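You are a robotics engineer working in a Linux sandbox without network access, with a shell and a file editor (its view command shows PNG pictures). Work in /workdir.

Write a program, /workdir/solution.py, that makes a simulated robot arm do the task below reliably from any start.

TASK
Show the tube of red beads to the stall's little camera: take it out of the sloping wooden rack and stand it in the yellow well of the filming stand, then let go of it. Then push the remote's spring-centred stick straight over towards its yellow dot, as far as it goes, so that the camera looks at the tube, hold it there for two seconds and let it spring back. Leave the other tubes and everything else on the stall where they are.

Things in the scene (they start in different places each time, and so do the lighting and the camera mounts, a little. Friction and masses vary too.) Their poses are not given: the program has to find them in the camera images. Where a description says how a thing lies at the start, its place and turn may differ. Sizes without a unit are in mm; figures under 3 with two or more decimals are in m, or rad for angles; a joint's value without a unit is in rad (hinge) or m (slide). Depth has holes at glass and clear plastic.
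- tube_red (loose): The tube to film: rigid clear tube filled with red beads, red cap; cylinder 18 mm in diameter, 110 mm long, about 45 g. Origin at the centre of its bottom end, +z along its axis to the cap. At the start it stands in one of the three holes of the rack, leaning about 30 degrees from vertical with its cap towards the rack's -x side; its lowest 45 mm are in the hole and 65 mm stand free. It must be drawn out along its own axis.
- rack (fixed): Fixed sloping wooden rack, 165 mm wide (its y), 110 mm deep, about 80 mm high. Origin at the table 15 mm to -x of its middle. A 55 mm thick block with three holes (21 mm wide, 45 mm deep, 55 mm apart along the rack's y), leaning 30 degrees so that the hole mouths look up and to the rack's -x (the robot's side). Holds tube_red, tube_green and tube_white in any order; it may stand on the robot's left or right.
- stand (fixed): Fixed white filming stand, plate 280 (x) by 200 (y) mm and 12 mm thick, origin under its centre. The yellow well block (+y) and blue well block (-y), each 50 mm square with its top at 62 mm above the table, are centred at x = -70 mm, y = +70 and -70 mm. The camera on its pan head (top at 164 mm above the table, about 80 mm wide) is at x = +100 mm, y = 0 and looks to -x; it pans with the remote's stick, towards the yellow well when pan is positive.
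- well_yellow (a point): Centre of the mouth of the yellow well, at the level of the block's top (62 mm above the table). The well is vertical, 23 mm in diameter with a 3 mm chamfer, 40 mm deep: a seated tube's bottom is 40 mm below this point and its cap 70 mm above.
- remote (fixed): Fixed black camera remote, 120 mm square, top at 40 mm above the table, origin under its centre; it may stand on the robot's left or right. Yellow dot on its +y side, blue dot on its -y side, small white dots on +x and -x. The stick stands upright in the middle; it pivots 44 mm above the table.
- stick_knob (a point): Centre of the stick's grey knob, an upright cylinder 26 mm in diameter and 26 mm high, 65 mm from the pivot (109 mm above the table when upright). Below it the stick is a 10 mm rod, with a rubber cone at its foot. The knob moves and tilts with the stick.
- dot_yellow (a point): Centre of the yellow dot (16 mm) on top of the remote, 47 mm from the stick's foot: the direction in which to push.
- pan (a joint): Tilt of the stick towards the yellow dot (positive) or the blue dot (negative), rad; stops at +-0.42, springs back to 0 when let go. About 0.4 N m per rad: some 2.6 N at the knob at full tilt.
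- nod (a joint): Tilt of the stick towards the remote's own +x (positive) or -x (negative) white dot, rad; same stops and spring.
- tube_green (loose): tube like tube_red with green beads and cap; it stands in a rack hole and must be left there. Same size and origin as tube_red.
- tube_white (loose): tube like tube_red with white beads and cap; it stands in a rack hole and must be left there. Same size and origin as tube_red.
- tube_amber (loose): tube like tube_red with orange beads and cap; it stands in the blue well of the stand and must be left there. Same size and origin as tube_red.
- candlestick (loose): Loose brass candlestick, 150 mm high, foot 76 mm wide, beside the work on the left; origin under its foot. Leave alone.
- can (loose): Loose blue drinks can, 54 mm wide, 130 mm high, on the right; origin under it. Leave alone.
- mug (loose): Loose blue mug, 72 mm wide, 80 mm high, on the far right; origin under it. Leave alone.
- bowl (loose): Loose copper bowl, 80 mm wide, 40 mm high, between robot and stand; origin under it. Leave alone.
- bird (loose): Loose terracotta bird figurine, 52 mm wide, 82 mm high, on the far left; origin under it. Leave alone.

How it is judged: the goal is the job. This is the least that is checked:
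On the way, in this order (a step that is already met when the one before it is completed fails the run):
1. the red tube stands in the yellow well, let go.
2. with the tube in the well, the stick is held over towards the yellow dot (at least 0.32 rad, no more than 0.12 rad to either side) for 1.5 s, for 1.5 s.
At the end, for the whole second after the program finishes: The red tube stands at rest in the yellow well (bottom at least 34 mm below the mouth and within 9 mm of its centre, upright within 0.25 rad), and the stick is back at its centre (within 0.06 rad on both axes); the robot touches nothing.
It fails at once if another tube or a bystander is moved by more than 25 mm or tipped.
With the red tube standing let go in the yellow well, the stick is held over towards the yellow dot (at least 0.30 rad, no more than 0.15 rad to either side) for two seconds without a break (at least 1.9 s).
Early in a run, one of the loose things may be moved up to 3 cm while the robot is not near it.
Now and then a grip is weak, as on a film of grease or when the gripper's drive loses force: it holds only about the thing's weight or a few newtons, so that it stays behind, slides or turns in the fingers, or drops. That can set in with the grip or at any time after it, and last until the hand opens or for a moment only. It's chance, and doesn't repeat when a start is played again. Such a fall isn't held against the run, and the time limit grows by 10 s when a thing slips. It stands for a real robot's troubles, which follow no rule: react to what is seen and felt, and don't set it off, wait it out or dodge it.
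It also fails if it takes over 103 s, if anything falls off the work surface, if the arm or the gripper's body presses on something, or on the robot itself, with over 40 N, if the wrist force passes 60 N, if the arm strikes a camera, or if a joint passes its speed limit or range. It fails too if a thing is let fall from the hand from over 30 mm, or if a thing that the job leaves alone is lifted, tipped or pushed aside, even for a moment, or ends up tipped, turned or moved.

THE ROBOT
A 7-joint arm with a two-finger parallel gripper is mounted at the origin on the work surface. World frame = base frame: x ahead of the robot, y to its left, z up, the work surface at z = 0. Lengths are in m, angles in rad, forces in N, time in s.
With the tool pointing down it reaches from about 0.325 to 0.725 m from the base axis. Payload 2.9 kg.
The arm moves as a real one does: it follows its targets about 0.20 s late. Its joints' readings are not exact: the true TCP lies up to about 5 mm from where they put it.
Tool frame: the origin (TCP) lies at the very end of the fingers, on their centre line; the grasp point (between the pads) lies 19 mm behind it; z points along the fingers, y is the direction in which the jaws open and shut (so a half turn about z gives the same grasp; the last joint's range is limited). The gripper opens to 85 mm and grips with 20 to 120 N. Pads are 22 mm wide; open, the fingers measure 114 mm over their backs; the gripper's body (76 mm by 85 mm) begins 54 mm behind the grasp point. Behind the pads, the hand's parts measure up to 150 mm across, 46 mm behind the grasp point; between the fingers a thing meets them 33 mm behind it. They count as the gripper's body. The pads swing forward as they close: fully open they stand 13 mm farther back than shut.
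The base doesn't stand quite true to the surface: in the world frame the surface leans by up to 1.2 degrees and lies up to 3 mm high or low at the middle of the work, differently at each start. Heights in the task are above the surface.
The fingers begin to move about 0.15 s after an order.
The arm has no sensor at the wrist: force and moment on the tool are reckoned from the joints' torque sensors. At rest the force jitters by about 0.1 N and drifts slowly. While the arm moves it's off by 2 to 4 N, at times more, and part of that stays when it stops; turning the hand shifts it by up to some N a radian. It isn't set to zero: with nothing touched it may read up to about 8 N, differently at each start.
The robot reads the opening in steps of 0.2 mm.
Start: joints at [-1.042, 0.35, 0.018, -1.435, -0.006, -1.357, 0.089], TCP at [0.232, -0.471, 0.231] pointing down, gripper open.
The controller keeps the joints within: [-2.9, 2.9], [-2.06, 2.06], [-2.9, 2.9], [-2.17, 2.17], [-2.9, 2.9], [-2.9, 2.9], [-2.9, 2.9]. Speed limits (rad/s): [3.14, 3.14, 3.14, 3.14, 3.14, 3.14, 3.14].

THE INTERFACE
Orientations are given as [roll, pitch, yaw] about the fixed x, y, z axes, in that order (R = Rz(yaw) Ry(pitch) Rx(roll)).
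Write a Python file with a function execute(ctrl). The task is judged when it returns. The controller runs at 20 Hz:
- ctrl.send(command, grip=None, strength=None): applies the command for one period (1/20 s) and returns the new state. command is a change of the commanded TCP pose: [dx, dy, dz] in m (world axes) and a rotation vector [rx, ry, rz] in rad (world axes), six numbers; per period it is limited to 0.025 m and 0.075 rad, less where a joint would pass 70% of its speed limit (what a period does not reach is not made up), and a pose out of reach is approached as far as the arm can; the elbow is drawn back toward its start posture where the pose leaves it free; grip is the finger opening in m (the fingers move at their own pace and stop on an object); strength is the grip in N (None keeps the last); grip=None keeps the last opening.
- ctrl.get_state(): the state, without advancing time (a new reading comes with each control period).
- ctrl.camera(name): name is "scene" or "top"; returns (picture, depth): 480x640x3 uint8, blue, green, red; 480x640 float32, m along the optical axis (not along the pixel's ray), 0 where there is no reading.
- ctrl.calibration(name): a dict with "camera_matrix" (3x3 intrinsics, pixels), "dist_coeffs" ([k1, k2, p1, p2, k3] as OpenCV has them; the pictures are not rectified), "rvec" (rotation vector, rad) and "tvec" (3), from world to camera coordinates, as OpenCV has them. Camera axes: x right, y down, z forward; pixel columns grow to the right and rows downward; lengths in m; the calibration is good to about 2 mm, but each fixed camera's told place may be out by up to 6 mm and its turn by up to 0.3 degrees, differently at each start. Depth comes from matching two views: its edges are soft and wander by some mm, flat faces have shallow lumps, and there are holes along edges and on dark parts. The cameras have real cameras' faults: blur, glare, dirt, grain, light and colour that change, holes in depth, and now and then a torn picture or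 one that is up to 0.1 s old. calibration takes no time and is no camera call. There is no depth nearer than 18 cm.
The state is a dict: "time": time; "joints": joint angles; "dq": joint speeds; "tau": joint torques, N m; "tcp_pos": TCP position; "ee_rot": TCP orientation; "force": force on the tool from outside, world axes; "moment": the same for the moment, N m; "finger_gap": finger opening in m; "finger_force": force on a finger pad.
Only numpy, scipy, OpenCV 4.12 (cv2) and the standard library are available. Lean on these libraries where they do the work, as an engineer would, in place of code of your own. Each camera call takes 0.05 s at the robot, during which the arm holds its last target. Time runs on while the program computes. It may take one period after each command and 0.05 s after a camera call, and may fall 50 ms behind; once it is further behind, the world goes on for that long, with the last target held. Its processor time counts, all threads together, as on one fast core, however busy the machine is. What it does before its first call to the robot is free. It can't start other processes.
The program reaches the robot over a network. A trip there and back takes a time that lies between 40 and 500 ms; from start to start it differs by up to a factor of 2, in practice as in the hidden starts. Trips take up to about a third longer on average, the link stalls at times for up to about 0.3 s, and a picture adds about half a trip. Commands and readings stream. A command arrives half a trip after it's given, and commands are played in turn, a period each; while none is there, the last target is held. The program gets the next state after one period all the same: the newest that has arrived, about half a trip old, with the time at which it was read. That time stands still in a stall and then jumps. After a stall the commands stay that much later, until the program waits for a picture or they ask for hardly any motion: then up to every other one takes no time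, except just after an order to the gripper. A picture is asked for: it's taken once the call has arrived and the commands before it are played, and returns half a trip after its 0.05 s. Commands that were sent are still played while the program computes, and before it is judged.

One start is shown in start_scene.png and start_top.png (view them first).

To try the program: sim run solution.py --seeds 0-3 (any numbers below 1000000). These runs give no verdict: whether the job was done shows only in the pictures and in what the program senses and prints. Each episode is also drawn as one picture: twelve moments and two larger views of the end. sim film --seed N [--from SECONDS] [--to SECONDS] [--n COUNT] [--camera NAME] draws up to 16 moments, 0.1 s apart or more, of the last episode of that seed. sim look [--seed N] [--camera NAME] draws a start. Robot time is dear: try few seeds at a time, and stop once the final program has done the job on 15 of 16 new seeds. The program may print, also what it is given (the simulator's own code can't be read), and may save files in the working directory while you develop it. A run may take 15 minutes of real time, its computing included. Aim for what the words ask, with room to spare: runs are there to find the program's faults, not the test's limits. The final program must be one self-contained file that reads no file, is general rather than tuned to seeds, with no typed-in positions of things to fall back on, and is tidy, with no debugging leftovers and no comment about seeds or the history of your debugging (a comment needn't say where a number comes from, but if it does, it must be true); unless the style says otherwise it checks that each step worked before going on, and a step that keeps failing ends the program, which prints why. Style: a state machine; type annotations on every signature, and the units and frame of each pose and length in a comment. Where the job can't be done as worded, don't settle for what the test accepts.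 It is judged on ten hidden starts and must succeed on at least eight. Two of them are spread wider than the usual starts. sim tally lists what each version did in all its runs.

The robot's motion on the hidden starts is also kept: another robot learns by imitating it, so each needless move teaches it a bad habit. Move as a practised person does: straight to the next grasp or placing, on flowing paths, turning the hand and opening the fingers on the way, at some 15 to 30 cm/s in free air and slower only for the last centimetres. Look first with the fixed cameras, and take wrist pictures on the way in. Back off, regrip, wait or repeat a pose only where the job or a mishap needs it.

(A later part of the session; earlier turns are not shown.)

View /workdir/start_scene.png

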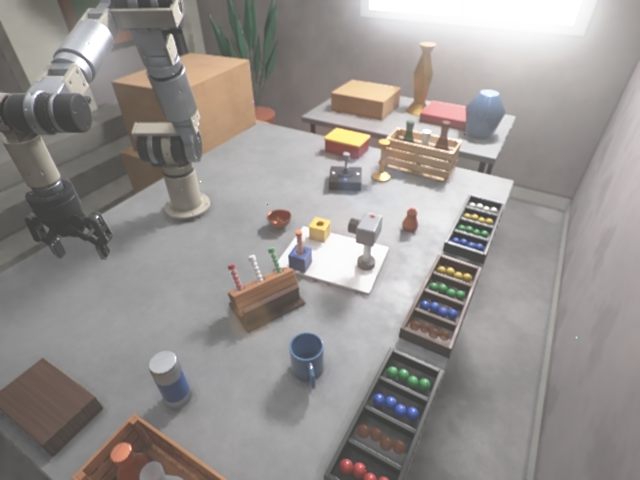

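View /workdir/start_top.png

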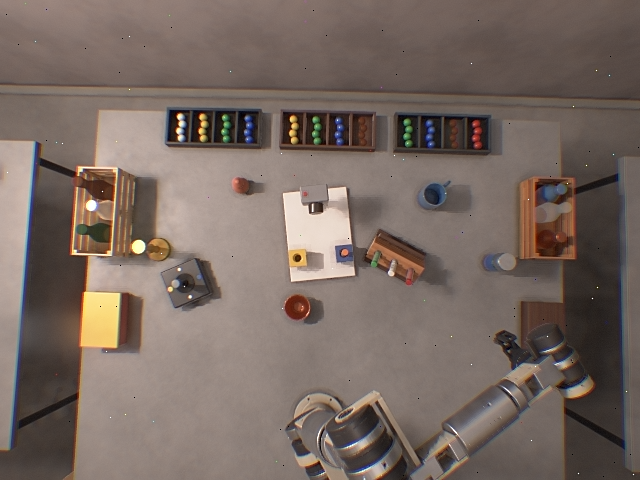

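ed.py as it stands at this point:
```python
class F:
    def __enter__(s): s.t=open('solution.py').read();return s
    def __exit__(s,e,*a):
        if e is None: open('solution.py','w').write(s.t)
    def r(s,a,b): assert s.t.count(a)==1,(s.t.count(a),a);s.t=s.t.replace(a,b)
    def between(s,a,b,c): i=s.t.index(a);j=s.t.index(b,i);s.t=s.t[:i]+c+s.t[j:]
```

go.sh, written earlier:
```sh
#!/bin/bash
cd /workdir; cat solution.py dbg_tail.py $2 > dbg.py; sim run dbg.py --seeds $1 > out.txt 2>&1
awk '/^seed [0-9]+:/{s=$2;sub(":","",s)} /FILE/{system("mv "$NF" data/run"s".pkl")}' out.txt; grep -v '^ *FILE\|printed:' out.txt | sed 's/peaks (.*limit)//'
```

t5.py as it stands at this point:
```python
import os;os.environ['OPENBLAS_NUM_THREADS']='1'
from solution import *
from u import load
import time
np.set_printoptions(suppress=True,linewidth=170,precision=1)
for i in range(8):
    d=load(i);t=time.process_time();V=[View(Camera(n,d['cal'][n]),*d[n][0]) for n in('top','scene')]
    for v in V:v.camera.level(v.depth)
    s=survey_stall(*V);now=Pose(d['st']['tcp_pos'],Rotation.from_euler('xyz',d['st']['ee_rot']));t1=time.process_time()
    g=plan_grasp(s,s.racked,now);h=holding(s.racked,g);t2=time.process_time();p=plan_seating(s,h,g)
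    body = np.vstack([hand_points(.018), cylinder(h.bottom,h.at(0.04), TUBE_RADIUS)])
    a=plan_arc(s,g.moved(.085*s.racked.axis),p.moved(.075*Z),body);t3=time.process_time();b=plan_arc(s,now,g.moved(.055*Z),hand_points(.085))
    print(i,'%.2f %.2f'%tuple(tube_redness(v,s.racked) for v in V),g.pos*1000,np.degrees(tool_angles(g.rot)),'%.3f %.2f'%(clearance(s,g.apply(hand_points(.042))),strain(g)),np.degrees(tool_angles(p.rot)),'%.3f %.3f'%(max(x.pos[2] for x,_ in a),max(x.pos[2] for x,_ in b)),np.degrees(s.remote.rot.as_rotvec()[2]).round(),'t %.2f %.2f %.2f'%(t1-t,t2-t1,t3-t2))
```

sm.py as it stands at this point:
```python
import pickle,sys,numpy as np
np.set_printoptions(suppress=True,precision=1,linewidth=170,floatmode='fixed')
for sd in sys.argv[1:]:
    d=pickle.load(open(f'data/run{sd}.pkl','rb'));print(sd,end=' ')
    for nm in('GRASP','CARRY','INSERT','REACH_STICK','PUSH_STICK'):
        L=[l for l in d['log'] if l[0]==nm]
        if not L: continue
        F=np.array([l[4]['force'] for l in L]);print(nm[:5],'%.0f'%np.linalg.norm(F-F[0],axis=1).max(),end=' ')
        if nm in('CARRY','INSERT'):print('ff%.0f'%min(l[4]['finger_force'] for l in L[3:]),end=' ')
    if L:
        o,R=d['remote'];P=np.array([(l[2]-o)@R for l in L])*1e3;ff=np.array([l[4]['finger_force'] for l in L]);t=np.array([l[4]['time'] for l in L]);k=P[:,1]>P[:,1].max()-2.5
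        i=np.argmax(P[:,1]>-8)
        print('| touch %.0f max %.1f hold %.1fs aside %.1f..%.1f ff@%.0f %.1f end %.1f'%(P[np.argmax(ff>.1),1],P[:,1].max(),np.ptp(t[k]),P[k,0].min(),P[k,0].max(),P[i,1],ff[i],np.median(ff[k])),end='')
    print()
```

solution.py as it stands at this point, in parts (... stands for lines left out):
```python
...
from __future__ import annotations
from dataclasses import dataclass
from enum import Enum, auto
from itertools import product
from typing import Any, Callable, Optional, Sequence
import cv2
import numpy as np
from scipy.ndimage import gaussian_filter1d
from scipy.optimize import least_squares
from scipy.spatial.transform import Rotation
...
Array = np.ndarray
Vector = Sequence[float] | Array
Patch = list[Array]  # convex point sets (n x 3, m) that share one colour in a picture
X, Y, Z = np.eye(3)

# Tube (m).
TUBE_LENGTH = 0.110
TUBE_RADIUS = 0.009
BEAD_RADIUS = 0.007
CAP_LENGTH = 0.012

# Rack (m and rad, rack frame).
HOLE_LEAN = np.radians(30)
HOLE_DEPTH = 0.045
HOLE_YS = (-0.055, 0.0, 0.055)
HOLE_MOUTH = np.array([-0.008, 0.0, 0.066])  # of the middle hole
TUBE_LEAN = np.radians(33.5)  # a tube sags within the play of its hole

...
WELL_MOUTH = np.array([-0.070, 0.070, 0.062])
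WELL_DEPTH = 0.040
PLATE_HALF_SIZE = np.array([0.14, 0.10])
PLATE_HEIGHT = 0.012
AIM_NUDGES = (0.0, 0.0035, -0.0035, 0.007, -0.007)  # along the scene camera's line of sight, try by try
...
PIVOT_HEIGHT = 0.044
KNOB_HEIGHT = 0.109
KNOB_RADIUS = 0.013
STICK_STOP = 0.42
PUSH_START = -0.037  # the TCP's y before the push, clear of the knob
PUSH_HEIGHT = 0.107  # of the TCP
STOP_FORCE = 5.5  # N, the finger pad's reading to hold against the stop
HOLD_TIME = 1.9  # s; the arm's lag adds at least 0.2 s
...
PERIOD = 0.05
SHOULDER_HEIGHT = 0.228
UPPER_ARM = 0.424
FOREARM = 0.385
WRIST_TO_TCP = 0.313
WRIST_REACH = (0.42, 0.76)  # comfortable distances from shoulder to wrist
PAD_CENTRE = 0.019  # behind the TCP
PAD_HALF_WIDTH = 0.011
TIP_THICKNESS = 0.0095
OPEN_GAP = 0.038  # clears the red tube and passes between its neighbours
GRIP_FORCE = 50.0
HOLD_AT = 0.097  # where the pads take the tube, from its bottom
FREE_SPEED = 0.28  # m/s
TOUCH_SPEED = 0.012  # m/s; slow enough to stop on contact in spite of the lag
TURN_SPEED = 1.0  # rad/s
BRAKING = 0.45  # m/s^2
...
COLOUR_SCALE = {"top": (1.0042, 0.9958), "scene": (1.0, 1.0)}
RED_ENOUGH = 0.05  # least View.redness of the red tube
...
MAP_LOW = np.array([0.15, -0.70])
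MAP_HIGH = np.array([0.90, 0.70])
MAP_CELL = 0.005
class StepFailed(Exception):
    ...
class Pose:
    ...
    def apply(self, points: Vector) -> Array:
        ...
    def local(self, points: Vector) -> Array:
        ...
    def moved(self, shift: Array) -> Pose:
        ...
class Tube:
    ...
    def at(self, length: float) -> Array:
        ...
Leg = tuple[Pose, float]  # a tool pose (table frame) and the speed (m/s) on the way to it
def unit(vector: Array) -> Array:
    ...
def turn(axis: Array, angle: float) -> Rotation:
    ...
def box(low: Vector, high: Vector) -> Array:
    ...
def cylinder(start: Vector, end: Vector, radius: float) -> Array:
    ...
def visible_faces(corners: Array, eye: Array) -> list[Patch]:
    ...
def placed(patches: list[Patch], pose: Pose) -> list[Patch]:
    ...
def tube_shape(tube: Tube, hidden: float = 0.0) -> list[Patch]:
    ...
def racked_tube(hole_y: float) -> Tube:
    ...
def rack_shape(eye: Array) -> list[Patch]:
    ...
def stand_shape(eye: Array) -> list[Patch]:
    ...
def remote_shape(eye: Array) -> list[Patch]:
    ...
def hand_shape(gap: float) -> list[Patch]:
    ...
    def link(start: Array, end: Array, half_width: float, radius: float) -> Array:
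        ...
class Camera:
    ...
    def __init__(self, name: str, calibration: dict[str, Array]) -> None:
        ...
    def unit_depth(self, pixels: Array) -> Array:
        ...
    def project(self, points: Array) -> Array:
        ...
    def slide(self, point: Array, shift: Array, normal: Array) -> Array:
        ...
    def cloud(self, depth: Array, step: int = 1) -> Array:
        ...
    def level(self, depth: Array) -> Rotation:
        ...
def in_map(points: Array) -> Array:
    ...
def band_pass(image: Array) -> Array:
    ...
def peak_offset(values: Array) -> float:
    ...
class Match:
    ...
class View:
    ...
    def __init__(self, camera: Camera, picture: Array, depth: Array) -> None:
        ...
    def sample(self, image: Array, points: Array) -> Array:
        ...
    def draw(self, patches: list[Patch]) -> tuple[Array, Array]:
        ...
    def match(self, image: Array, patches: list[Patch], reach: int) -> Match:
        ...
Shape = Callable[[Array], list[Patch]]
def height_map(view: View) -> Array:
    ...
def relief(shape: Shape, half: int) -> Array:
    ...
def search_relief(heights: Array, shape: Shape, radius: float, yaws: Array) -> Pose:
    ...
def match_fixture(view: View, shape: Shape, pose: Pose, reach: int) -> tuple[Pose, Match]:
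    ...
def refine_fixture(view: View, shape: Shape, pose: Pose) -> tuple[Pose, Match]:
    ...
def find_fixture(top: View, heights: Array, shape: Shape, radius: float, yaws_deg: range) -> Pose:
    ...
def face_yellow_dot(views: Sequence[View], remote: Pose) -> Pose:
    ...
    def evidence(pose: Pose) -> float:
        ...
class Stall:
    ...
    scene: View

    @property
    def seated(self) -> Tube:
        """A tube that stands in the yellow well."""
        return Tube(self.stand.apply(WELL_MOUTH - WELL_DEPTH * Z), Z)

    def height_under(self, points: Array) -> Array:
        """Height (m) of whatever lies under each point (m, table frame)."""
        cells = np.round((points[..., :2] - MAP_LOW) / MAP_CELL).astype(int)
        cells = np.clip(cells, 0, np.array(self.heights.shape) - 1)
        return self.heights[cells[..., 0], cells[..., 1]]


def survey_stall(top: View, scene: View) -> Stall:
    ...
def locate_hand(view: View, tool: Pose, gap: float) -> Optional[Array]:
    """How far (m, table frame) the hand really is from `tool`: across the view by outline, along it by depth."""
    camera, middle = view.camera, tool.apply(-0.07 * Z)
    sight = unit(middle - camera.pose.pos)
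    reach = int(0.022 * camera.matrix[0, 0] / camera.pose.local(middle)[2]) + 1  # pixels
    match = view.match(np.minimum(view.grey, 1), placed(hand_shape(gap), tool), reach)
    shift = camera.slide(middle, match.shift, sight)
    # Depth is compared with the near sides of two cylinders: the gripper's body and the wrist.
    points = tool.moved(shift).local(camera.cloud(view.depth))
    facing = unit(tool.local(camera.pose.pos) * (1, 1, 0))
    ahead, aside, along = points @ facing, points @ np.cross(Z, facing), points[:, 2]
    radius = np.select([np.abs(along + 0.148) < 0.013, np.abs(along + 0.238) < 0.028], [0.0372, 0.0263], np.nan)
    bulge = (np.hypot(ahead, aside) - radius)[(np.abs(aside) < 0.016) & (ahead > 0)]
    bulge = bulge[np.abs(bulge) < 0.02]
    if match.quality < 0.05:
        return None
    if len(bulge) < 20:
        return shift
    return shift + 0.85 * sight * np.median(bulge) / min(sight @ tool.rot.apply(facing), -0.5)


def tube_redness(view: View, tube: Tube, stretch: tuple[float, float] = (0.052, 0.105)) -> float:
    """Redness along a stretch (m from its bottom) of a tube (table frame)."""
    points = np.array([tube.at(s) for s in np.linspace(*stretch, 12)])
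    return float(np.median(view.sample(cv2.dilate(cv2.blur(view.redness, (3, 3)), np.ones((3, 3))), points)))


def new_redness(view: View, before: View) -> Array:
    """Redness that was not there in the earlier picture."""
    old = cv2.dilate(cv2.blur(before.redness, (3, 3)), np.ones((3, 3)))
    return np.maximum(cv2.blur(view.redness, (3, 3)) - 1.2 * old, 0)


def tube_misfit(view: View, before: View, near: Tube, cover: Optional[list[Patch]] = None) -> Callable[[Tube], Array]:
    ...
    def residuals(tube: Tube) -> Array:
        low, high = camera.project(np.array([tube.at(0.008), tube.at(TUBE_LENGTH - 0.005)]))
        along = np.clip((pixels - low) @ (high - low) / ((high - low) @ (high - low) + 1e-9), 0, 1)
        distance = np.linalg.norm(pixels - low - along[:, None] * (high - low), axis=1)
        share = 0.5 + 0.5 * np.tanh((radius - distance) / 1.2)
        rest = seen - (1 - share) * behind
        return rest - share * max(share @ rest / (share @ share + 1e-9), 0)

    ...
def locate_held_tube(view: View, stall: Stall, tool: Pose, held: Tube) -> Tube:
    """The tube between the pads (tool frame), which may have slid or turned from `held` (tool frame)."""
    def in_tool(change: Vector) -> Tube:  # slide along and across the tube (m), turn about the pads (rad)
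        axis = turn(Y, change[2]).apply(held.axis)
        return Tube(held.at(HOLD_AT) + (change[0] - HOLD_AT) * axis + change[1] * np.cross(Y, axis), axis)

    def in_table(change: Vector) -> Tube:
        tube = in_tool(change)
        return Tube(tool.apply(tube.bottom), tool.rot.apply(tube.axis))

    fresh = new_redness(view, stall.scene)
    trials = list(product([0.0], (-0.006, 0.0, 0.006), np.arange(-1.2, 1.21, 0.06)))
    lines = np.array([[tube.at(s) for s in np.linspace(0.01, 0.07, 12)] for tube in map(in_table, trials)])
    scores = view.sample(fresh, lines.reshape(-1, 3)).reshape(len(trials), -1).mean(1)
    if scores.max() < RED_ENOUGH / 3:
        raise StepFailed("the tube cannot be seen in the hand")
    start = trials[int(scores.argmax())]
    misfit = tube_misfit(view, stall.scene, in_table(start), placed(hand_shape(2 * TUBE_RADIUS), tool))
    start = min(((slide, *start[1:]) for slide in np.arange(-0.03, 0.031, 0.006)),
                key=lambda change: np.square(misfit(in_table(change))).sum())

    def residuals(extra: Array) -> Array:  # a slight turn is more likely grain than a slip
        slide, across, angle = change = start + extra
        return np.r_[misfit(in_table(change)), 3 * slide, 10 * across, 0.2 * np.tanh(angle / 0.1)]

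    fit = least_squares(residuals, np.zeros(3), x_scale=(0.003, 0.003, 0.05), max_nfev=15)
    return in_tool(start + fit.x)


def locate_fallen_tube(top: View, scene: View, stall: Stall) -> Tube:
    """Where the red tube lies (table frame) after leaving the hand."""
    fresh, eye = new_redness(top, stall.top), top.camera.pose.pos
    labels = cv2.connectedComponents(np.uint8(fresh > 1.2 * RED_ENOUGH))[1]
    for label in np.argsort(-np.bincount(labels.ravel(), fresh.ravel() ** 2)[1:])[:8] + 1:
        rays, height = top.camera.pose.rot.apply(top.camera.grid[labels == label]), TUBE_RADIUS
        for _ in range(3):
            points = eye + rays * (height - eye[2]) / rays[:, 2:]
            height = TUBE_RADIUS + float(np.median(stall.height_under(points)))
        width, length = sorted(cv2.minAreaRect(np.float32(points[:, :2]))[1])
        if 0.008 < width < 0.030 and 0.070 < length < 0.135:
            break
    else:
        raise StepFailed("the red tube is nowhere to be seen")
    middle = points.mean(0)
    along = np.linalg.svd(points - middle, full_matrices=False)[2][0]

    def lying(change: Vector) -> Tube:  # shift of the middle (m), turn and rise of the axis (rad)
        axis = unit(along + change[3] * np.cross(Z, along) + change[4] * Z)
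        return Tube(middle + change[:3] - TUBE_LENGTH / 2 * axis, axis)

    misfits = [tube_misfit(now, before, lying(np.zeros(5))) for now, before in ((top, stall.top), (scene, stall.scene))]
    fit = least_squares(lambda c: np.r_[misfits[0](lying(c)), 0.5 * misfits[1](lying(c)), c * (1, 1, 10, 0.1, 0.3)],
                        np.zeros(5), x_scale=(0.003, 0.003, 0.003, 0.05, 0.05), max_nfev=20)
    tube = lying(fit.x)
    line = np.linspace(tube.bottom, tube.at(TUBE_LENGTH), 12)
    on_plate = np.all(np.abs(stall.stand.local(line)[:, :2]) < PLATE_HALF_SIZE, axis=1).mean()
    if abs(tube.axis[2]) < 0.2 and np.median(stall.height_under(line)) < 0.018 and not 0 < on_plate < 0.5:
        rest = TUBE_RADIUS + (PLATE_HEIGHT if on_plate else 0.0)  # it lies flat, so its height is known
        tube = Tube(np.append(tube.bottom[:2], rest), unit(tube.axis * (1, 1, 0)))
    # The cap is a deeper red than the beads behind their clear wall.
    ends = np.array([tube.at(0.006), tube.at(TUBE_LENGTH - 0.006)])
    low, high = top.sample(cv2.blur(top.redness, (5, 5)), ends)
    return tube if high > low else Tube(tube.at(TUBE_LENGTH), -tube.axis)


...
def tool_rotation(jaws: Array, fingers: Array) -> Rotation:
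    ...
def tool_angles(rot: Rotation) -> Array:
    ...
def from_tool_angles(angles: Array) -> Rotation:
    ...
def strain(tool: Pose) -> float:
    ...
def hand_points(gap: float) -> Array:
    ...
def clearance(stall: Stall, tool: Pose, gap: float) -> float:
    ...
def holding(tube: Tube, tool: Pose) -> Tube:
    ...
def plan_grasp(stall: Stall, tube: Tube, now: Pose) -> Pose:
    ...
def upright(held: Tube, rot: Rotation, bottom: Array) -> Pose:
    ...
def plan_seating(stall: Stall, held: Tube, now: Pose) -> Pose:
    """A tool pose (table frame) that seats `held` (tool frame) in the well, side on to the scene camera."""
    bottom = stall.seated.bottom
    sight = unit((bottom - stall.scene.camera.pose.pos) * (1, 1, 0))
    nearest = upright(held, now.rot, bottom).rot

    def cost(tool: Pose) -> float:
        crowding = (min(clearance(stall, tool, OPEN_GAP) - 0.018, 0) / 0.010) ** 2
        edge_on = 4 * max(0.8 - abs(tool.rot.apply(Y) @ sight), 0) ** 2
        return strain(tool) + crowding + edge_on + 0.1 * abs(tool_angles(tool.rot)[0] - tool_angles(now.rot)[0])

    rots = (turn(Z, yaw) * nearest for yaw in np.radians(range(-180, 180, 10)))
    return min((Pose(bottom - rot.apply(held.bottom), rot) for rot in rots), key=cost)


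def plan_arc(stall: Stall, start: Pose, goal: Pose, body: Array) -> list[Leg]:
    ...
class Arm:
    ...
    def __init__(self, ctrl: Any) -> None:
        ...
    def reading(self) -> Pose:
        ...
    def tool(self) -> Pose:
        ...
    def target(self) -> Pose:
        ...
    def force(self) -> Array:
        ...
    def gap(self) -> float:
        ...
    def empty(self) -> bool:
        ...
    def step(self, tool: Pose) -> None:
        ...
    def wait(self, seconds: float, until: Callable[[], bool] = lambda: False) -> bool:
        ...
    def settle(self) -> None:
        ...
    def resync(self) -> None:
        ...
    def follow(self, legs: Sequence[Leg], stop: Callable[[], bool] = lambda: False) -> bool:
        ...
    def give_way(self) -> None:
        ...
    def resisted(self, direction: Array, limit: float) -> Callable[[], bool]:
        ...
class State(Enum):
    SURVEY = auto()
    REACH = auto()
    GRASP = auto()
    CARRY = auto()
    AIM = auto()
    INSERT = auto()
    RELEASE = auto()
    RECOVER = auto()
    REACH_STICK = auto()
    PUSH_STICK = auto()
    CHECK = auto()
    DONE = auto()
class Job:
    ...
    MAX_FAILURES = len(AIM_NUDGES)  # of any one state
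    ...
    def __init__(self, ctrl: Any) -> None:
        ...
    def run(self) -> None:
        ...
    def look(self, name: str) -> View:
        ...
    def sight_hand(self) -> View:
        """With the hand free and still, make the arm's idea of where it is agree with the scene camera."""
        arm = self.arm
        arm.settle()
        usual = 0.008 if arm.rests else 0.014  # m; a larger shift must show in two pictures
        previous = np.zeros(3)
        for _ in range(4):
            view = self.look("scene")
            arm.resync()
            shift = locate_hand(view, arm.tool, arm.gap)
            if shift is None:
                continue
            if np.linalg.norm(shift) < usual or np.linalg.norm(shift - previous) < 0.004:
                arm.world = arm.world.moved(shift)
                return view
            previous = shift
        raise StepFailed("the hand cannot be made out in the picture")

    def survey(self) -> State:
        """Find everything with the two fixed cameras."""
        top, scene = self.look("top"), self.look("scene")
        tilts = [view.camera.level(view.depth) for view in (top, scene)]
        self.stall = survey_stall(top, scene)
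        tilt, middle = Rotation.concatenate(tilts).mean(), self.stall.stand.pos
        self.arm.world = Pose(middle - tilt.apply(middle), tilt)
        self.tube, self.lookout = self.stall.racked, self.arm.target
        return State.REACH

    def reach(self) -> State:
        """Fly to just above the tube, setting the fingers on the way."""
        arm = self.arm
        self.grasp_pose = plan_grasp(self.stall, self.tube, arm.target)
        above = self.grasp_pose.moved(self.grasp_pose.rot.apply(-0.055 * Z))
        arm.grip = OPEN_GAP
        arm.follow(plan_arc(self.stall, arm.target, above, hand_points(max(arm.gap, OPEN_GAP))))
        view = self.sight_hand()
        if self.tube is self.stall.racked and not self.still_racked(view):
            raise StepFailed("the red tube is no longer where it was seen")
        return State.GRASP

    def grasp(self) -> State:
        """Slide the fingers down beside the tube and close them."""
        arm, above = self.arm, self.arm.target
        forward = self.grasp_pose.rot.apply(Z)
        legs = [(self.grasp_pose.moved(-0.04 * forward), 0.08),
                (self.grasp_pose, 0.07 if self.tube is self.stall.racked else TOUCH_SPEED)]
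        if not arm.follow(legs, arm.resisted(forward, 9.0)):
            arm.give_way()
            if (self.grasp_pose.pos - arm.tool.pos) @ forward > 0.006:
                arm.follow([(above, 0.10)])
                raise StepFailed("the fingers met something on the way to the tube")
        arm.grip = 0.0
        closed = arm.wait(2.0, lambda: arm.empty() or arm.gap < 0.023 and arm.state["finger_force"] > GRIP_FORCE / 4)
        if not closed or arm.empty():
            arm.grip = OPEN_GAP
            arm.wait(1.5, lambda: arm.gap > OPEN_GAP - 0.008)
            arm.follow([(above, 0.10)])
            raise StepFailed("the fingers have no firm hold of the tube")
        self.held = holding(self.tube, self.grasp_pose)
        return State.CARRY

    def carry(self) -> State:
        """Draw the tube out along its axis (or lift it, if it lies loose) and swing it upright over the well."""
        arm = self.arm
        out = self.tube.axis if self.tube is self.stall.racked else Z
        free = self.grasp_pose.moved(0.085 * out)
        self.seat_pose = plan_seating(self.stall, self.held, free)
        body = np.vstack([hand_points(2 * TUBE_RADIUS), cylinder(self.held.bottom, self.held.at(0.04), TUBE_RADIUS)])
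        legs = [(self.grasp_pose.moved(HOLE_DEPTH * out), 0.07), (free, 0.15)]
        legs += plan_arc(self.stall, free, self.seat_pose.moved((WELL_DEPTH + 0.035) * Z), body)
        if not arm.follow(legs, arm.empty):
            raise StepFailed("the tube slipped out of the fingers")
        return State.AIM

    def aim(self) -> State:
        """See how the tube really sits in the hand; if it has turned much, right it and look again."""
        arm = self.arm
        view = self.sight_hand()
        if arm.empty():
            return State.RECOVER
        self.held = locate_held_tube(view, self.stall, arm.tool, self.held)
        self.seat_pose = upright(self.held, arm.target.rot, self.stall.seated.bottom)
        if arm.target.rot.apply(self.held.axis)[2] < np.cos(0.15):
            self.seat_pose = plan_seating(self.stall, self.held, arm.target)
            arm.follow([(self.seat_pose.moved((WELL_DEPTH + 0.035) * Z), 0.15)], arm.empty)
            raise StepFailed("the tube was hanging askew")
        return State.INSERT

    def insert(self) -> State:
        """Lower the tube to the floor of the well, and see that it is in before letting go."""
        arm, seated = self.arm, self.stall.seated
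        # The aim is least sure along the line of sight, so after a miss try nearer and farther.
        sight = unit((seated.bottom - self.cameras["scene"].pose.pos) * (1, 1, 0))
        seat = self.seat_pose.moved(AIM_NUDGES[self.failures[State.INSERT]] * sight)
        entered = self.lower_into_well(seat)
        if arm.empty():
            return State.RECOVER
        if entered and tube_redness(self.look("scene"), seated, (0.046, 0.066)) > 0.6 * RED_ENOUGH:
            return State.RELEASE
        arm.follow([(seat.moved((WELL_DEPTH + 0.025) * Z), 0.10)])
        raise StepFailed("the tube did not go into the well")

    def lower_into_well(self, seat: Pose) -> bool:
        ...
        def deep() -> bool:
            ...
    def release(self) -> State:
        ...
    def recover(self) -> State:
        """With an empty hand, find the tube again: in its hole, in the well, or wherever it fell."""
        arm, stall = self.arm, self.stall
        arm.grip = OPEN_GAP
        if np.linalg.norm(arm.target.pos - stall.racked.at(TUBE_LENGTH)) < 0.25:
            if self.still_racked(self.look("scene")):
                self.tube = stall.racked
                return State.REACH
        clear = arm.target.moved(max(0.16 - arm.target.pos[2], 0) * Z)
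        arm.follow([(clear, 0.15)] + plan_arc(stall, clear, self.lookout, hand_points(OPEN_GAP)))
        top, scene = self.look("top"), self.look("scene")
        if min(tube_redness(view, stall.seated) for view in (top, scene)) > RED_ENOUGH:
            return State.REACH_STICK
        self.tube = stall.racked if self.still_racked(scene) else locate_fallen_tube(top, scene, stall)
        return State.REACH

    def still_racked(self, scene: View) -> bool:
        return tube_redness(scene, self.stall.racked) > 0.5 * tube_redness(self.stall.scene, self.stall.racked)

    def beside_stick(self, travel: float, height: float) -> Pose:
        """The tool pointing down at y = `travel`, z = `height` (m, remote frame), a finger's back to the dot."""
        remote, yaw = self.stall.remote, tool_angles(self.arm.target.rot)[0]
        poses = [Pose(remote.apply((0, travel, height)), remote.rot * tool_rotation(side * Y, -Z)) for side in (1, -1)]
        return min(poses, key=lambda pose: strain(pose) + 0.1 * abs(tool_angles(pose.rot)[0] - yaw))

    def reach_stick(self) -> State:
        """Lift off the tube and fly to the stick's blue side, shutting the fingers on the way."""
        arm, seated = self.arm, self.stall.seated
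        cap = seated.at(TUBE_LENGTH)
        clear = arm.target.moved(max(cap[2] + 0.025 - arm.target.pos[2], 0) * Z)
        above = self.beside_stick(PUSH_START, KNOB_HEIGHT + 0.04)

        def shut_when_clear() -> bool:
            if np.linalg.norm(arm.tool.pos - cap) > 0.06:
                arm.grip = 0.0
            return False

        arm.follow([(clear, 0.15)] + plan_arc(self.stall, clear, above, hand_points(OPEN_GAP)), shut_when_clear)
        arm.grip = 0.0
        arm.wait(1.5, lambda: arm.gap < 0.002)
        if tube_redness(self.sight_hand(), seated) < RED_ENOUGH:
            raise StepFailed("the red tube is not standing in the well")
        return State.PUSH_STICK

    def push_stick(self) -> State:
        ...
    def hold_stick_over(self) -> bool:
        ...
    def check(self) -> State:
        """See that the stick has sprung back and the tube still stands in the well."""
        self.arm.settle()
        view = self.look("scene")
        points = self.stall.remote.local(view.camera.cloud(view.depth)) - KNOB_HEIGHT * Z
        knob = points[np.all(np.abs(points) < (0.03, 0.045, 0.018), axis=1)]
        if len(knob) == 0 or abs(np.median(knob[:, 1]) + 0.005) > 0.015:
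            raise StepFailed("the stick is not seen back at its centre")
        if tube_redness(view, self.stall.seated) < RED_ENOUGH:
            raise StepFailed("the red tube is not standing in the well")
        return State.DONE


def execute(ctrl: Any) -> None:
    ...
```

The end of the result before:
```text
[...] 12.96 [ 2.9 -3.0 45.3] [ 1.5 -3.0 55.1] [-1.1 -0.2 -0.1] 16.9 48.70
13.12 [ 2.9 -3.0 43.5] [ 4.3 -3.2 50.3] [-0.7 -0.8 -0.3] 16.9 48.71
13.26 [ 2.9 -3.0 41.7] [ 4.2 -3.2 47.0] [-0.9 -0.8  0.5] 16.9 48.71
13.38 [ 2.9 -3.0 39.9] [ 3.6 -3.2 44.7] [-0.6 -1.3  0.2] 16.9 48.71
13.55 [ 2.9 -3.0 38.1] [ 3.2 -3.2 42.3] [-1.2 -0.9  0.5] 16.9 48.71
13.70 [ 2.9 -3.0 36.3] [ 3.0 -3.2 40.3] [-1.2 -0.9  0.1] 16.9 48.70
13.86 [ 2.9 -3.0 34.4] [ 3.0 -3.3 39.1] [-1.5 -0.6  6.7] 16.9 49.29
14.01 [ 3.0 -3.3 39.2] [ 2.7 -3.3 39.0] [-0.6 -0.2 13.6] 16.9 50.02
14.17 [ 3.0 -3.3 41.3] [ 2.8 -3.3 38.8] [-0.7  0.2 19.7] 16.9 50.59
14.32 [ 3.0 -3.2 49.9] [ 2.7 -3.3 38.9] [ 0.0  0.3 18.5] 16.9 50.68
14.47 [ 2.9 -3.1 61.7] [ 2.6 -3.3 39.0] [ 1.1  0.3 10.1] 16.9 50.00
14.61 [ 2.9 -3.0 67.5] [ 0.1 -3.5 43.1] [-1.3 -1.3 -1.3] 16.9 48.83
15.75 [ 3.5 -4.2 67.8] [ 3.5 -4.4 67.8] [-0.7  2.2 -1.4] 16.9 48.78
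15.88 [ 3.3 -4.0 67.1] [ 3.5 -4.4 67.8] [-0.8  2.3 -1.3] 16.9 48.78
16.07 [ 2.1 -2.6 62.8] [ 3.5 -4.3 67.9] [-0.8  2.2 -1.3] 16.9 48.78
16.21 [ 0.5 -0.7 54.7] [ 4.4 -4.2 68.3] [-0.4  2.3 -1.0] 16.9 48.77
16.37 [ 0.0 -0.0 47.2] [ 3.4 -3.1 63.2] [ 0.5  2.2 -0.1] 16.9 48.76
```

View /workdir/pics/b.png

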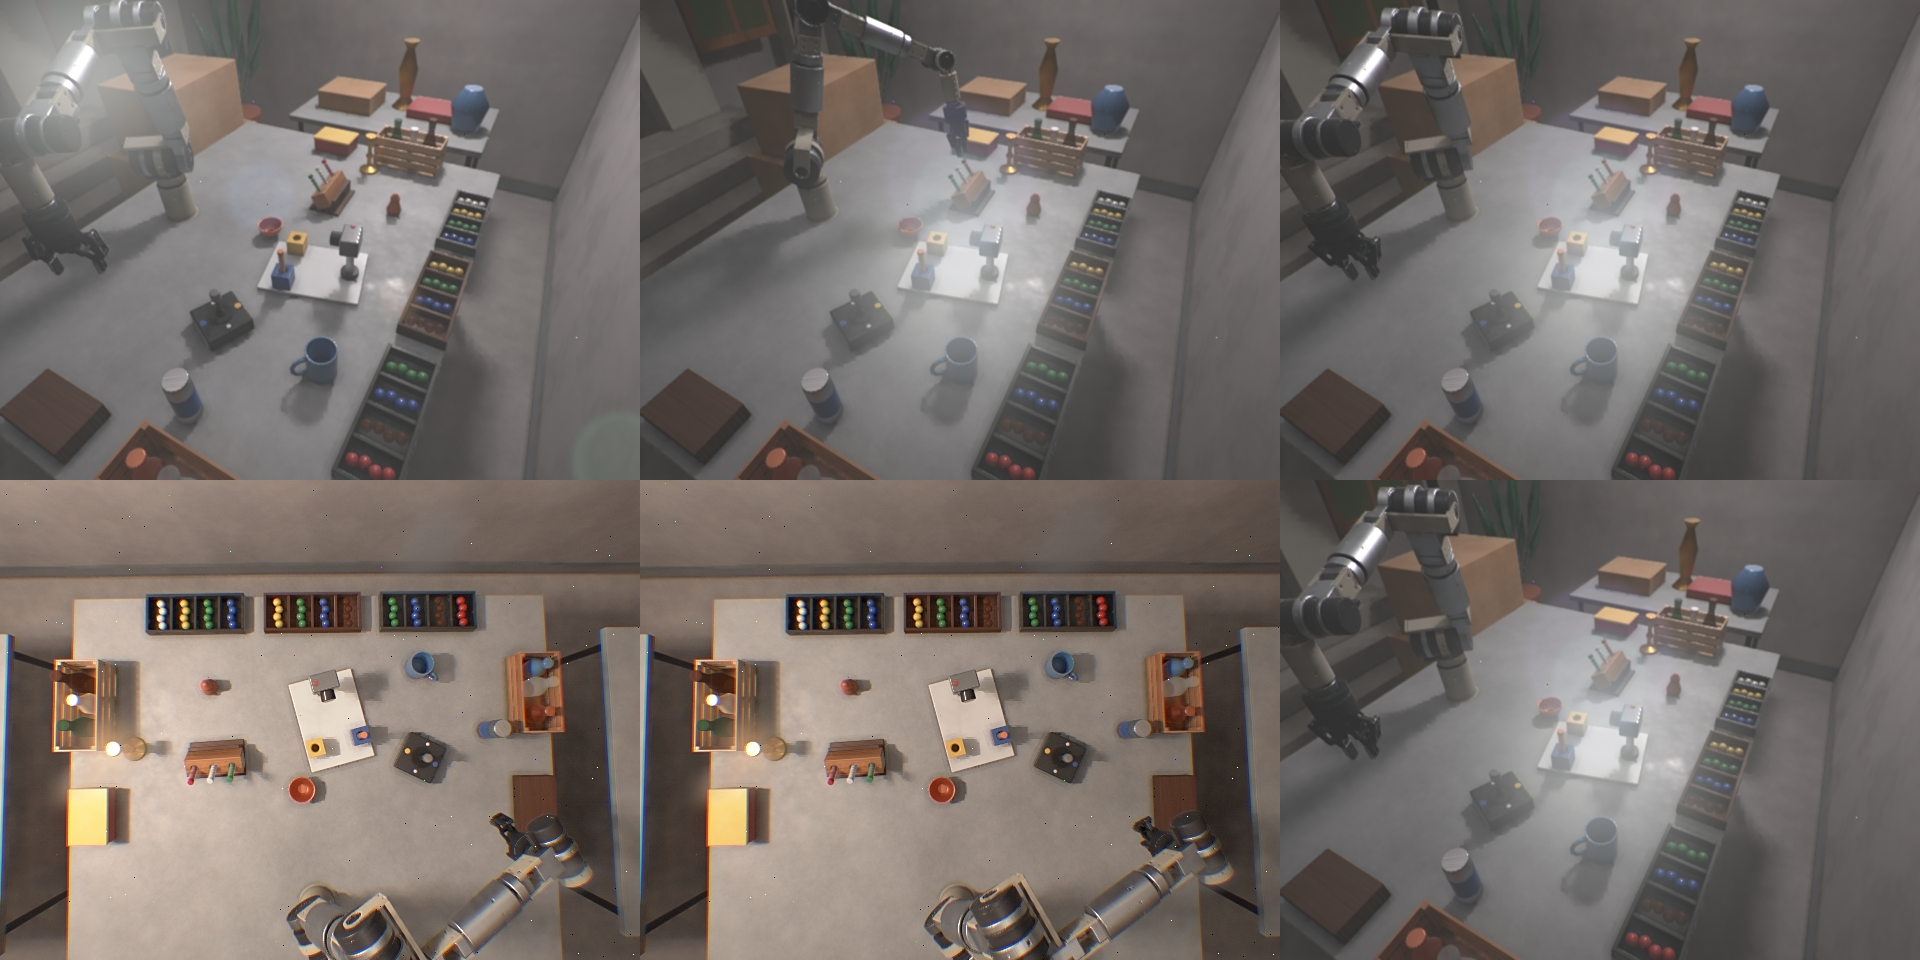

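```bash
cd /workdir; python3 - <<'E'
from ed import F
with F() as f:
    f.r("def new_redness(",'''def red_in_well(view: View, stall: Stall, stretch: tuple[float, float] = FREE_STRETCH) -> bool:
    """Whether a stretch (m) of a seated tube shows red; glare pales it as much as it does the yellow block."""
    block = stall.stand.apply(WELL_MOUTH + box((-0.018, -0.018, -0.025), (0.018, 0.018, 0)))
    vividness = np.median(view.sample(view.yellowness, block) / (view.sample(view.grey, block) + 0.3))
    return tube_redness(view, stall.seated, stretch) > 0.14 * vividness


def new_redness(''')
    f.r("stretch: tuple[float, float] = (0.052, 0.105)","stretch: tuple[float, float] = FREE_STRETCH")
    f.r("CAP_LENGTH = 0.012\n","CAP_LENGTH = 0.012\nFREE_STRETCH = (0.052, 0.105)  # from its bottom: the part that shows above a hole\n")
    f.r('tube_redness(self.look("scene"), seated, (0.046, 0.066)) > 0.6 * RED_ENOUGH','self.sees_tube_in_well(stretch=(0.046, 0.066))')
    f.r("        if tube_redness(self.sight_hand(), seated) < RED_ENOUGH:","        if not (red_in_well(self.sight_hand(), self.stall) or self.sees_tube_in_well()):")
    f.r("        arm, seated = self.arm, self.stall.seated\n        cap = seated.at(TUBE_LENGTH)\n","        arm, cap = self.arm, self.stall.seated.at(TUBE_LENGTH)\n")
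    f.r("if tube_redness(view, self.stall.seated) < RED_ENOUGH:","if not red_in_well(view, self.stall):")
    f.r("    def survey(",'''    def sees_tube_in_well(self, stretch: tuple[float, float] = FREE_STRETCH) -> bool:
        """Whether a stretch (m from the bottom) of the tube shows in the well; one bad picture is forgiven."""
        return any(red_in_well(self.look("scene"), self.stall, stretch) for _ in range(2))

    def survey(''')
    f.between("        view = self.sight_hand()\n        if self.tube is","        return State.GRASP","        self.sight_hand()\n")
    f.between("        if np.linalg.norm(arm.target.pos - stall.racked.at","        clear = arm.target.moved(max(0.16",'''        drawn = np.linalg.norm(arm.tool.pos - self.grasp_pose.pos)
        if self.tube is stall.racked and drawn < HOLE_DEPTH + 0.025 and not self.failures[State.GRASP]:
            return State.REACH  # the pads slid off before the tube could leave its hole
''')
    f.between('        top, scene = self.look("top"), self.look("scene")\n        if min(',"    def beside_stick(",'''        arm.settle()
        top, scene = self.look("top"), self.look("scene")
        if red_in_well(top, stall) and red_in_well(scene, stall):
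            return State.REACH_STICK
        racked = tube_redness(top, stall.racked) > 0.45 * tube_redness(stall.top, stall.racked)
        self.tube = stall.racked if racked else locate_fallen_tube(top, scene, stall)
        return State.REACH

''')
    f.r("        if 0.008 < width < 0.030 and 0.070 < length < 0.135:","        off_robot = np.linalg.norm(points.mean(0)[:2]) > 0.2\n        if 0.008 < width < 0.030 and 0.070 < length < 0.135 and off_robot and fresh[labels == label].max() > 0.13:")
    f.r('"the red tube is nowhere to be seen"','"the red tube is nowhere to be seen within reach"')
    f.between("        arm.grip = 0.0\n        closed =","        self.held = holding",'''        if not self.close_on_tube():
            arm.follow([(above, 0.10)])
            raise StepFailed("the fingers get no firm hold of the tube")
''')
    f.r("    def carry(",'''    def close_on_tube(self) -> bool:
        """Close until the pads feel a firm hold, taking a fresh grip if it feels weak; else leave the hand open."""
        arm = self.arm
        for _ in range(3):
            arm.grip = 0.0
            arm.wait(2.0, lambda: arm.gap < 2 * TUBE_RADIUS + 0.004)
            firm = arm.wait(0.6, lambda: arm.empty() or arm.state["finger_force"] > GRIP_FORCE / 4)
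            missed = arm.empty()
            if firm and not missed:
                return True
            arm.grip = OPEN_GAP
            arm.wait(1.5, lambda: arm.gap > OPEN_GAP - 0.010)
            if missed:
                break
        return False

    def carry(''')
    f.r("    if scores.max() < RED_ENOUGH / 3:\n        raise StepFailed(\"the tube cannot be seen in the hand\")\n    start = trials[int(scores.argmax())]\n",
        "    unturned = np.abs(np.array(trials)[:, 2]) < 0.1\n    start = trials[int(scores.argmax())] if scores.max() > 1.3 * scores[unturned].max() + 0.01 else (0.0, 0.0, 0.0)\n")
    f.r("        return rest - share * max(share @ rest / (share @ share + 1e-9), 0)","        rest, share = rest - rest.mean(), share - share.mean()\n        return rest - share * max(share @ rest / (share @ share + 1e-9), 0)")
    f.r("key=lambda change: np.square(misfit(in_table(change))).sum())","key=lambda change: np.square(misfit(in_table(change))).sum() + (3 * change[0]) ** 2)")
    f.r("tube.at(0.008), tube","tube.at(0.0055), tube")
    f.r("[0.0372, 0.0263]","[0.0367, 0.0258]")
    f.r("def tube_redness(",'''def range_from_above(top: View, tool: Pose, sight: Array) -> float:
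    """How far (m) along `sight` the top camera sees the hand beyond `tool` (table frame); 0 if it is unsure."""
    match = top.match(np.minimum(top.grey, 1), placed(hand_shape(2 * TUBE_RADIUS), tool), 5)
    shift = top.camera.slide(tool.apply(-0.1 * Z), match.shift, Z)
    agrees = abs(shift @ np.cross(Z, sight)) < 0.005 and abs(shift @ sight) < 0.011
    return float(shift @ sight) if match.quality > 0.08 and agrees else 0.0


def tube_redness(''')
    f.r("    def height_under(",'''    @property
    def sight(self) -> Array:
        """The level direction in which the scene camera looks at the yellow well."""
        return unit((self.seated.bottom - self.scene.camera.pose.pos) * (1, 1, 0))

    def height_under(''')
    f.r("    sight = unit((bottom - stall.scene.camera.pose.pos) * (1, 1, 0))\n","");f.r("tool.rot.apply(Y) @ sight)","tool.rot.apply(Y) @ stall.sight)")
    f.r('        sight = unit((seated.bottom - self.cameras["scene"].pose.pos) * (1, 1, 0))\n','');f.r("[State.INSERT]] * sight)","[State.INSERT]] * self.stall.sight)")
    f.r("        arm, seated = self.arm, self.stall.seated\n        # The aim","        arm = self.arm\n        # The aim")
    f.r("        return State.INSERT\n","        sight = self.stall.sight  # the scene camera is least sure along it, so blend in the top camera\n        arm.world = arm.world.moved(0.55 * range_from_above(self.look(\"top\"), arm.tool, sight) * sight)\n        return State.INSERT\n")
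E
cat > t8.py <<'E'
import os;os.environ['OPENBLAS_NUM_THREADS']='1'
from solution import *
import pickle,glob
for fn in sorted(glob.glob('data/run*.pkl')):
    d=pickle.load(open(fn,'rb'));V=[View(Camera(s[1],d['cal'][s[1]]),*s[2]) for s in d['shots'][:2]]
    [v.camera.level(v.depth) for v in V];st=survey_stall(*V);g=plan_grasp(st,st.racked,Pose(np.zeros(3),Rotation.from_euler('xyz',d['shots'][0][3]['ee_rot'])));print(fn[8:-4],'clr %.0f'%(1e3*clearance(st,g,OPEN_GAP)),'tilt %.0f'%np.degrees(tool_angles(g.rot)[1]),end=' ')
    for nm,n,im,s in d['shots']:
        if nm not in('SURVEY','INSERT','REACH_STICK'):continue
        v=View(V[n=='scene'].camera,*im);b=st.stand.apply(WELL_MOUTH + box((-0.018, -0.018, -0.025), (0.018, 0.018, 0)))
        vi=np.median(v.sample(v.yellowness,b)/(v.sample(v.grey,b)+.3));print(nm[0],'%.2f'%(tube_redness(v,st.seated,(.046,.066) if nm=='INSERT' else FREE_STRETCH)/vi),end=' ')
    print()
E
python3 t8.py; ./go.sh 17,21,25-28; python3 sm.py 17 21 25 26 27 28
```

```text
0 clr 11 tilt -10 S 0.00 S 0.01 I 0.49 R 0.70 
1 clr 16 tilt -13 S 0.00 S 0.00 I 0.40 R 0.66 
10 clr 12 tilt -13 S 0.00 S 0.00 I 0.52 R 0.59 
11 clr 14 tilt -13 S 0.11 S 0.00 I 0.58 R 0.68 
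13 clr 19 tilt -10 S 0.15 S 0.00 I 0.64 R 0.80 
15 clr 21 tilt -13 S 0.00 S 0.20 
17 clr 18 tilt -13 S 0.01 S 0.42 I 0.55 
18 clr 17 tilt -7 S 0.00 S 0.00 I 0.42 
19 clr 9 tilt -10 S 0.00 S 0.00 I 0.52 
20 clr 15 tilt -3 S 0.00 S 0.00 I 0.22 
21 clr 13 tilt -10 S 0.03 S 0.00 
22 clr 14 tilt -13 S 0.01 S 0.02 I 0.33 
23 clr 21 tilt -13 S 0.02 S 0.01 I 0.43 
24 clr 21 tilt -7 S 0.22 S 0.00 I 0.51 
3 clr 11 tilt -10 S 0.00 S 0.01 I 0.39 R 0.67 
4 clr 21 tilt -13 S 0.00 S 0.00 I 0.47 R 0.71 
5 clr 6 tilt -13 S 0.00 S 0.01 I 0.28 R 0.70 
6 clr 9 tilt -13 S 0.00 S 0.00 I 0.56 R 0.88 
7 clr 21 tilt -3 S 0.03 S 0.00 I 0.24 R 0.62 
8 clr 4 tilt -10 S 0.00 S 0.00 I 0.54 R 0.74 
9 clr 16 tilt -13 S 0.13 S 0.01 I 0.38 R 0.51 
seed 17: ran (27.69 s, 0.38 s of it while the program computed)
  : {'wrist_N': 16.72, 'joint_speed': 0.37}
    [SURVEY 0.0] r0.01 r0.00 r0.00 r0.00 r0.32 r0.16 r0.32 r0.16 [REACH 0.8]   hand [-3.7  5.1  5.5] ang [-28.1 -13.8  -0.3] q0.36
    [GRASP 5.9] [CARRY 8.0] [AIM 11.1]   hand [3.3 2.5 0.1] ang [-7.6 20.1  0. ] q0.26
      held d [ 3.  -0.4  1.1] turn 1.9
    [INSERT 12.0] r0.10 [RELEASE 15.3] [REACH_STICK 15.7]   hand [ 1. -0. -4.] ang [ 8.5 -0.2  0.1] q0.37
    r0.21 [PUSH_STICK 19.0] [CHECK 25.7] r0.17 Done: the red tube stands in the yellow well and has been shown to the camera.
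seed 21: stopped at 51.93 s: the program stopped with an error, or used up its computing time (51.93 s, 0.75 s of it while the program computed)
  : {'wrist_N': 19.54, 'joint_speed': 0.63}
    Traceback (most recent call last):
      File "/workdir/dbg.py", line 1172, in execute
        _pk.dump(dict(log=s.log,shots=s.shots,ex=_ex,cal={n:ctrl.calibration(n) for n in('top','scene')},remote=st and (st.remote.pos,st.remote.rot.as_matrix()),well=st and st.seated.bottom),open(n,'wb'));print('FILE',n)
        ~~~~~~~~^^^^^^^^^^^^^^^^^^^^^^^^^^^^^^^^^^^^^^^^^^^^^^^^^^^^^^^^^^^^^^^^^^^^^^^^^^^^^^^^^^^^^^^^^^^^^^^^^^^^^^^^^^^^^^^^^^^^^^^^^^^^^^^^^^^^^^^^^^^^^^^^^^^^^^^^^^^^^^^^^^^^^^^^^^^^^^^^^^^^^^^^^^^^
    OSError: [Errno 27] File too large
    [SURVEY 0.0] r0.01 r0.00 r0.04 r0.00 r0.26 r0.14 r0.26 r0.14 [REACH 1.1]   hand [-2.8 -0.6  1.4] ang [  3.2 -10.   -0.1] q0.19
    [GRASP 6.5] [CARRY 8.5] [AIM 11.9]   hand [3.6 2.8 0.4] ang [ 3.  23.5 -0. ] q0.36
      held d [ 1.7  0.1 -2.2] turn 1.2
    [INSERT 13.7] r0.07 [RELEASE 16.8] [REACH_STICK 17.2]   hand [ 0.4  0.3 -5.3] ang [-26.6  -0.    0. ] q0.39
    r0.01 r0.00 r0.01 REACH_STICK failed: the red tube is not standing in the well.
    [RECOVER 21.6] r0.42 r0.14 [REACH_STICK 24.9]   hand [-1.4 -0.7  0.1] ang [-26.6   0.   -0.1] q0.39
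    r0.01 r0.00 r0.00 REACH_STICK failed: the red tube is not standing in the well.
    [RECOVER 27.6] r0.42 r0.14 [REACH_STICK 30.5]   hand [-1.4 -1.7  0.3] ang [-26.6   0.1  -0.1] q0.41
    r0.01 r0.01 r0.01 REACH_STICK failed: the red tube is not standing in the well.
    [RECOVER 33.3] r0.42 r0.15 [REACH_STICK 36.2]   hand [-0.   0.4 -0.2] ang [-26.6   0.   -0.1] q0.40
    r0.01 r0.01 r0.01 REACH_STICK failed: the red tube is not standing in the well.
    [RECOVER 38.9] r0.42 r0.15 [REACH_STICK 41.6]   hand [-0.2 -0.2 -0.1] ang [-26.6   0.   -0.1] q0.41
    r0.01 r0.01 [PUSH_STICK 44.2] [CHECK 50.2] r0.01 CHECK failed: the red tube is not standing in the well.
    [CHECK 50.8] r0.01 CHECK failed: the red tube is not standing in the well.
    [CHECK 51.4] r0.01 Done: the red tube stands in the yellow well and has been shown to the camera.
seed 25: ran (36.16 s, 0.62 s of it while the program computed)
  : {'wrist_N': 25.17, 'joint_speed': 0.38}
    [SURVEY 0.0] r0.23 r0.21 r0.00 r0.00 r0.02 r0.00 r0.23 r0.21 [REACH 1.2]   hand [-1.5  1.5  1.5] ang [-26.3 -13.7  -0.4] q0.35
    [GRASP 6.1] [CARRY 8.2] [AIM 10.8]   hand [1.4 0.4 3.3] ang [-16.4  20.    0. ] q0.30
      held d [ 3.6 -1.1 -2.4] turn 1.4
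    [INSERT 12.3] INSERT failed: the tube did not go into the well.
    [AIM 15.2]   hand [-0.6  0.8 -0.7] ang [-16.5  21.5  -0. ] q0.30
      held d [ 1.4 -0.4  7.5] turn 0.8
    [INSERT 16.4] INSERT failed: the tube did not go into the well.
    [AIM 18.6]   hand [-0.4  0.9 -0.3] ang [-16.5  22.3  -0. ] q0.32
      held d [-2.2  0.6 -1.3] turn -0.7
    [INSERT 19.8] r0.20 [RELEASE 23.0] [REACH_STICK 23.5]   hand [ 0.1  0.7 -1.5] ang [20.4 -0.   0. ] q0.39
    r0.24 [PUSH_STICK 27.3] [CHECK 33.9] r0.23 Done: the red tube stands in the yellow well and has been shown to the camera.
seed 26: ran (35.71 s, 0.72 s of it while the program computed)
  : {'wrist_N': 23.39, 'joint_speed': 0.57}
    [SURVEY 0.0] r0.02 r0.01 r0.28 r0.24 r0.01 r0.00 r0.28 r0.24 [REACH 1.0]   hand [-2.8  2.3  2.9] ang [ -4.5 -13.6  -0.4] q0.19
    [GRASP 6.4] [CARRY 8.4] [AIM 11.1]   hand [3.  1.6 3.3] ang [-4.8 20.1 -0. ] q0.24
      held d [ 3.  -0.3 -0.3] turn 1.5
    [INSERT 12.3] INSERT failed: the tube did not go into the well.
    [AIM 14.9]   hand [-0.3  0.5  0.2] ang [-4.8 21.6 -0.1] q0.25
      held d [-0.7  0.1  1.1] turn -0.5
    [INSERT 16.0] INSERT failed: the tube did not go into the well.
    [AIM 18.3]   hand [-0.4  0.6  0.4] ang [-4.8 21.2 -0. ] q0.24
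      held d [ 0.  -0.  -0.6] turn 0.1
    [INSERT 19.5] r0.20 [RELEASE 22.7] [REACH_STICK 23.2]   hand [ 3.   2.8 -1.8] ang [-23.3  -0.1  -0. ] q0.41
    r0.25 [PUSH_STICK 26.7] [CHECK 33.5] r0.26 Done: the red tube stands in the yellow well and has been shown to the camera.
seed 27: ran (27.56 s, 0.54 s of it while the program computed)
  : {'wrist_N': 19.67, 'joint_speed': 0.3}
    [SURVEY 0.0] r0.03 r0.00 r0.44 r0.24 r0.00 r0.00 r0.44 r0.24 [REACH 1.1]   hand [ 4.3  5.7 -1.1] ang [-17.2 -13.4   0. ] q0.33
    [GRASP 5.1] [CARRY 7.1] [AIM 10.1]   hand [ 0.2 -0.4  3.5] ang [-6.8 20.3 -0.1] q0.24
      held d [-1.6  0.2 -2.5] turn -0.9
    [INSERT 11.9] r0.13 [RELEASE 15.4] [REACH_STICK 15.9]   hand [-4.  -0.2 -2.9] ang [-20.4  -0.2  -0.1] q0.21
    r0.16 [PUSH_STICK 18.9] [CHECK 25.1] r0.16 Done: the red tube stands in the yellow well and has been shown to the camera.
seed 28: ran (30.66 s, 0.46 s of it while the program computed)
  : {'wrist_N': 20.56, 'joint_speed': 0.3}
    [SURVEY 0.0] r0.00 r0.00 r0.03 r0.03 r0.32 r0.23 r0.32 r0.23 [REACH 1.1]   hand [-1.3  3.3  2. ] ang [  6.9 -13.6  -0.3] q0.18
    [GRASP 6.9] [CARRY 9.0] [AIM 12.6]   hand [ 3.7  3.4 -0.4] ang [ 7.2 20.1 -0. ] q0.32
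      held d [ 3.4  0.4 -0.3] turn 1.9
    [INSERT 14.5] r0.19 [RELEASE 17.8] [REACH_STICK 18.3]   hand [-0.9 -0.7 -3.1] ang [32.1 -0.2 -0. ] q0.26
    r0.22 [PUSH_STICK 21.9] [CHECK 28.2] r0.21 Done: the red tube stands in the yellow well and has been shown to the camera.
seed 17 drawn, picture: /workdir/pics/film_41_17.png
seed 21 drawn, picture: /workdir/pics/film_41_21.png
seed 25 drawn, picture: /workdir/pics/film_41_25.png
seed 26 drawn, picture: /workdir/pics/film_41_26.png
seed 27 drawn, picture: /workdir/pics/film_41_27.png
seed 28 drawn, picture: /workdir/pics/film_41_28.png
6 run
17 GRASP 3 CARRY 7 ff49 INSER 2 ff49 REACH 3 PUSH_ 19 | touch -26 max 6.6 hold 2.9s aside -0.3..0.8 ff@-5 2.8 end 5.8
21 GRASP 3 
25 GRASP 6 CARRY 7 ff49 INSER 26 ff49 REACH 3 PUSH_ 21 | touch -25 max 7.3 hold 2.9s aside -1.7..1.3 ff@-8 2.3 end 6.3
26 GRASP 7 CARRY 4 ff49 INSER 24 ff49 REACH 3 PUSH_ 20 | touch -26 max 5.3 hold 3.2s aside -1.5..-0.5 ff@-8 2.7 end 5.9
27 GRASP 2 CARRY 6 ff49 INSER 4 ff49 REACH 5 PUSH_ 20 | touch -26 max 4.4 hold 2.8s aside -1.2..0.5 ff@-8 3.4 end 8.1
28 GRASP 4 CARRY 7 ff49 INSER 3 ff49 REACH 4 PUSH_ 23 | touch -26 max 6.8 hold 2.7s aside -1.9..0.0 ff@-7 2.6 end 7.0
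sh: -c: line 1: syntax error near unexpected token `)'
sh: -c: line 1: `mv st.seated.bottom),open(n,'wb'));print('FILE',n) data/run21.pkl'
```

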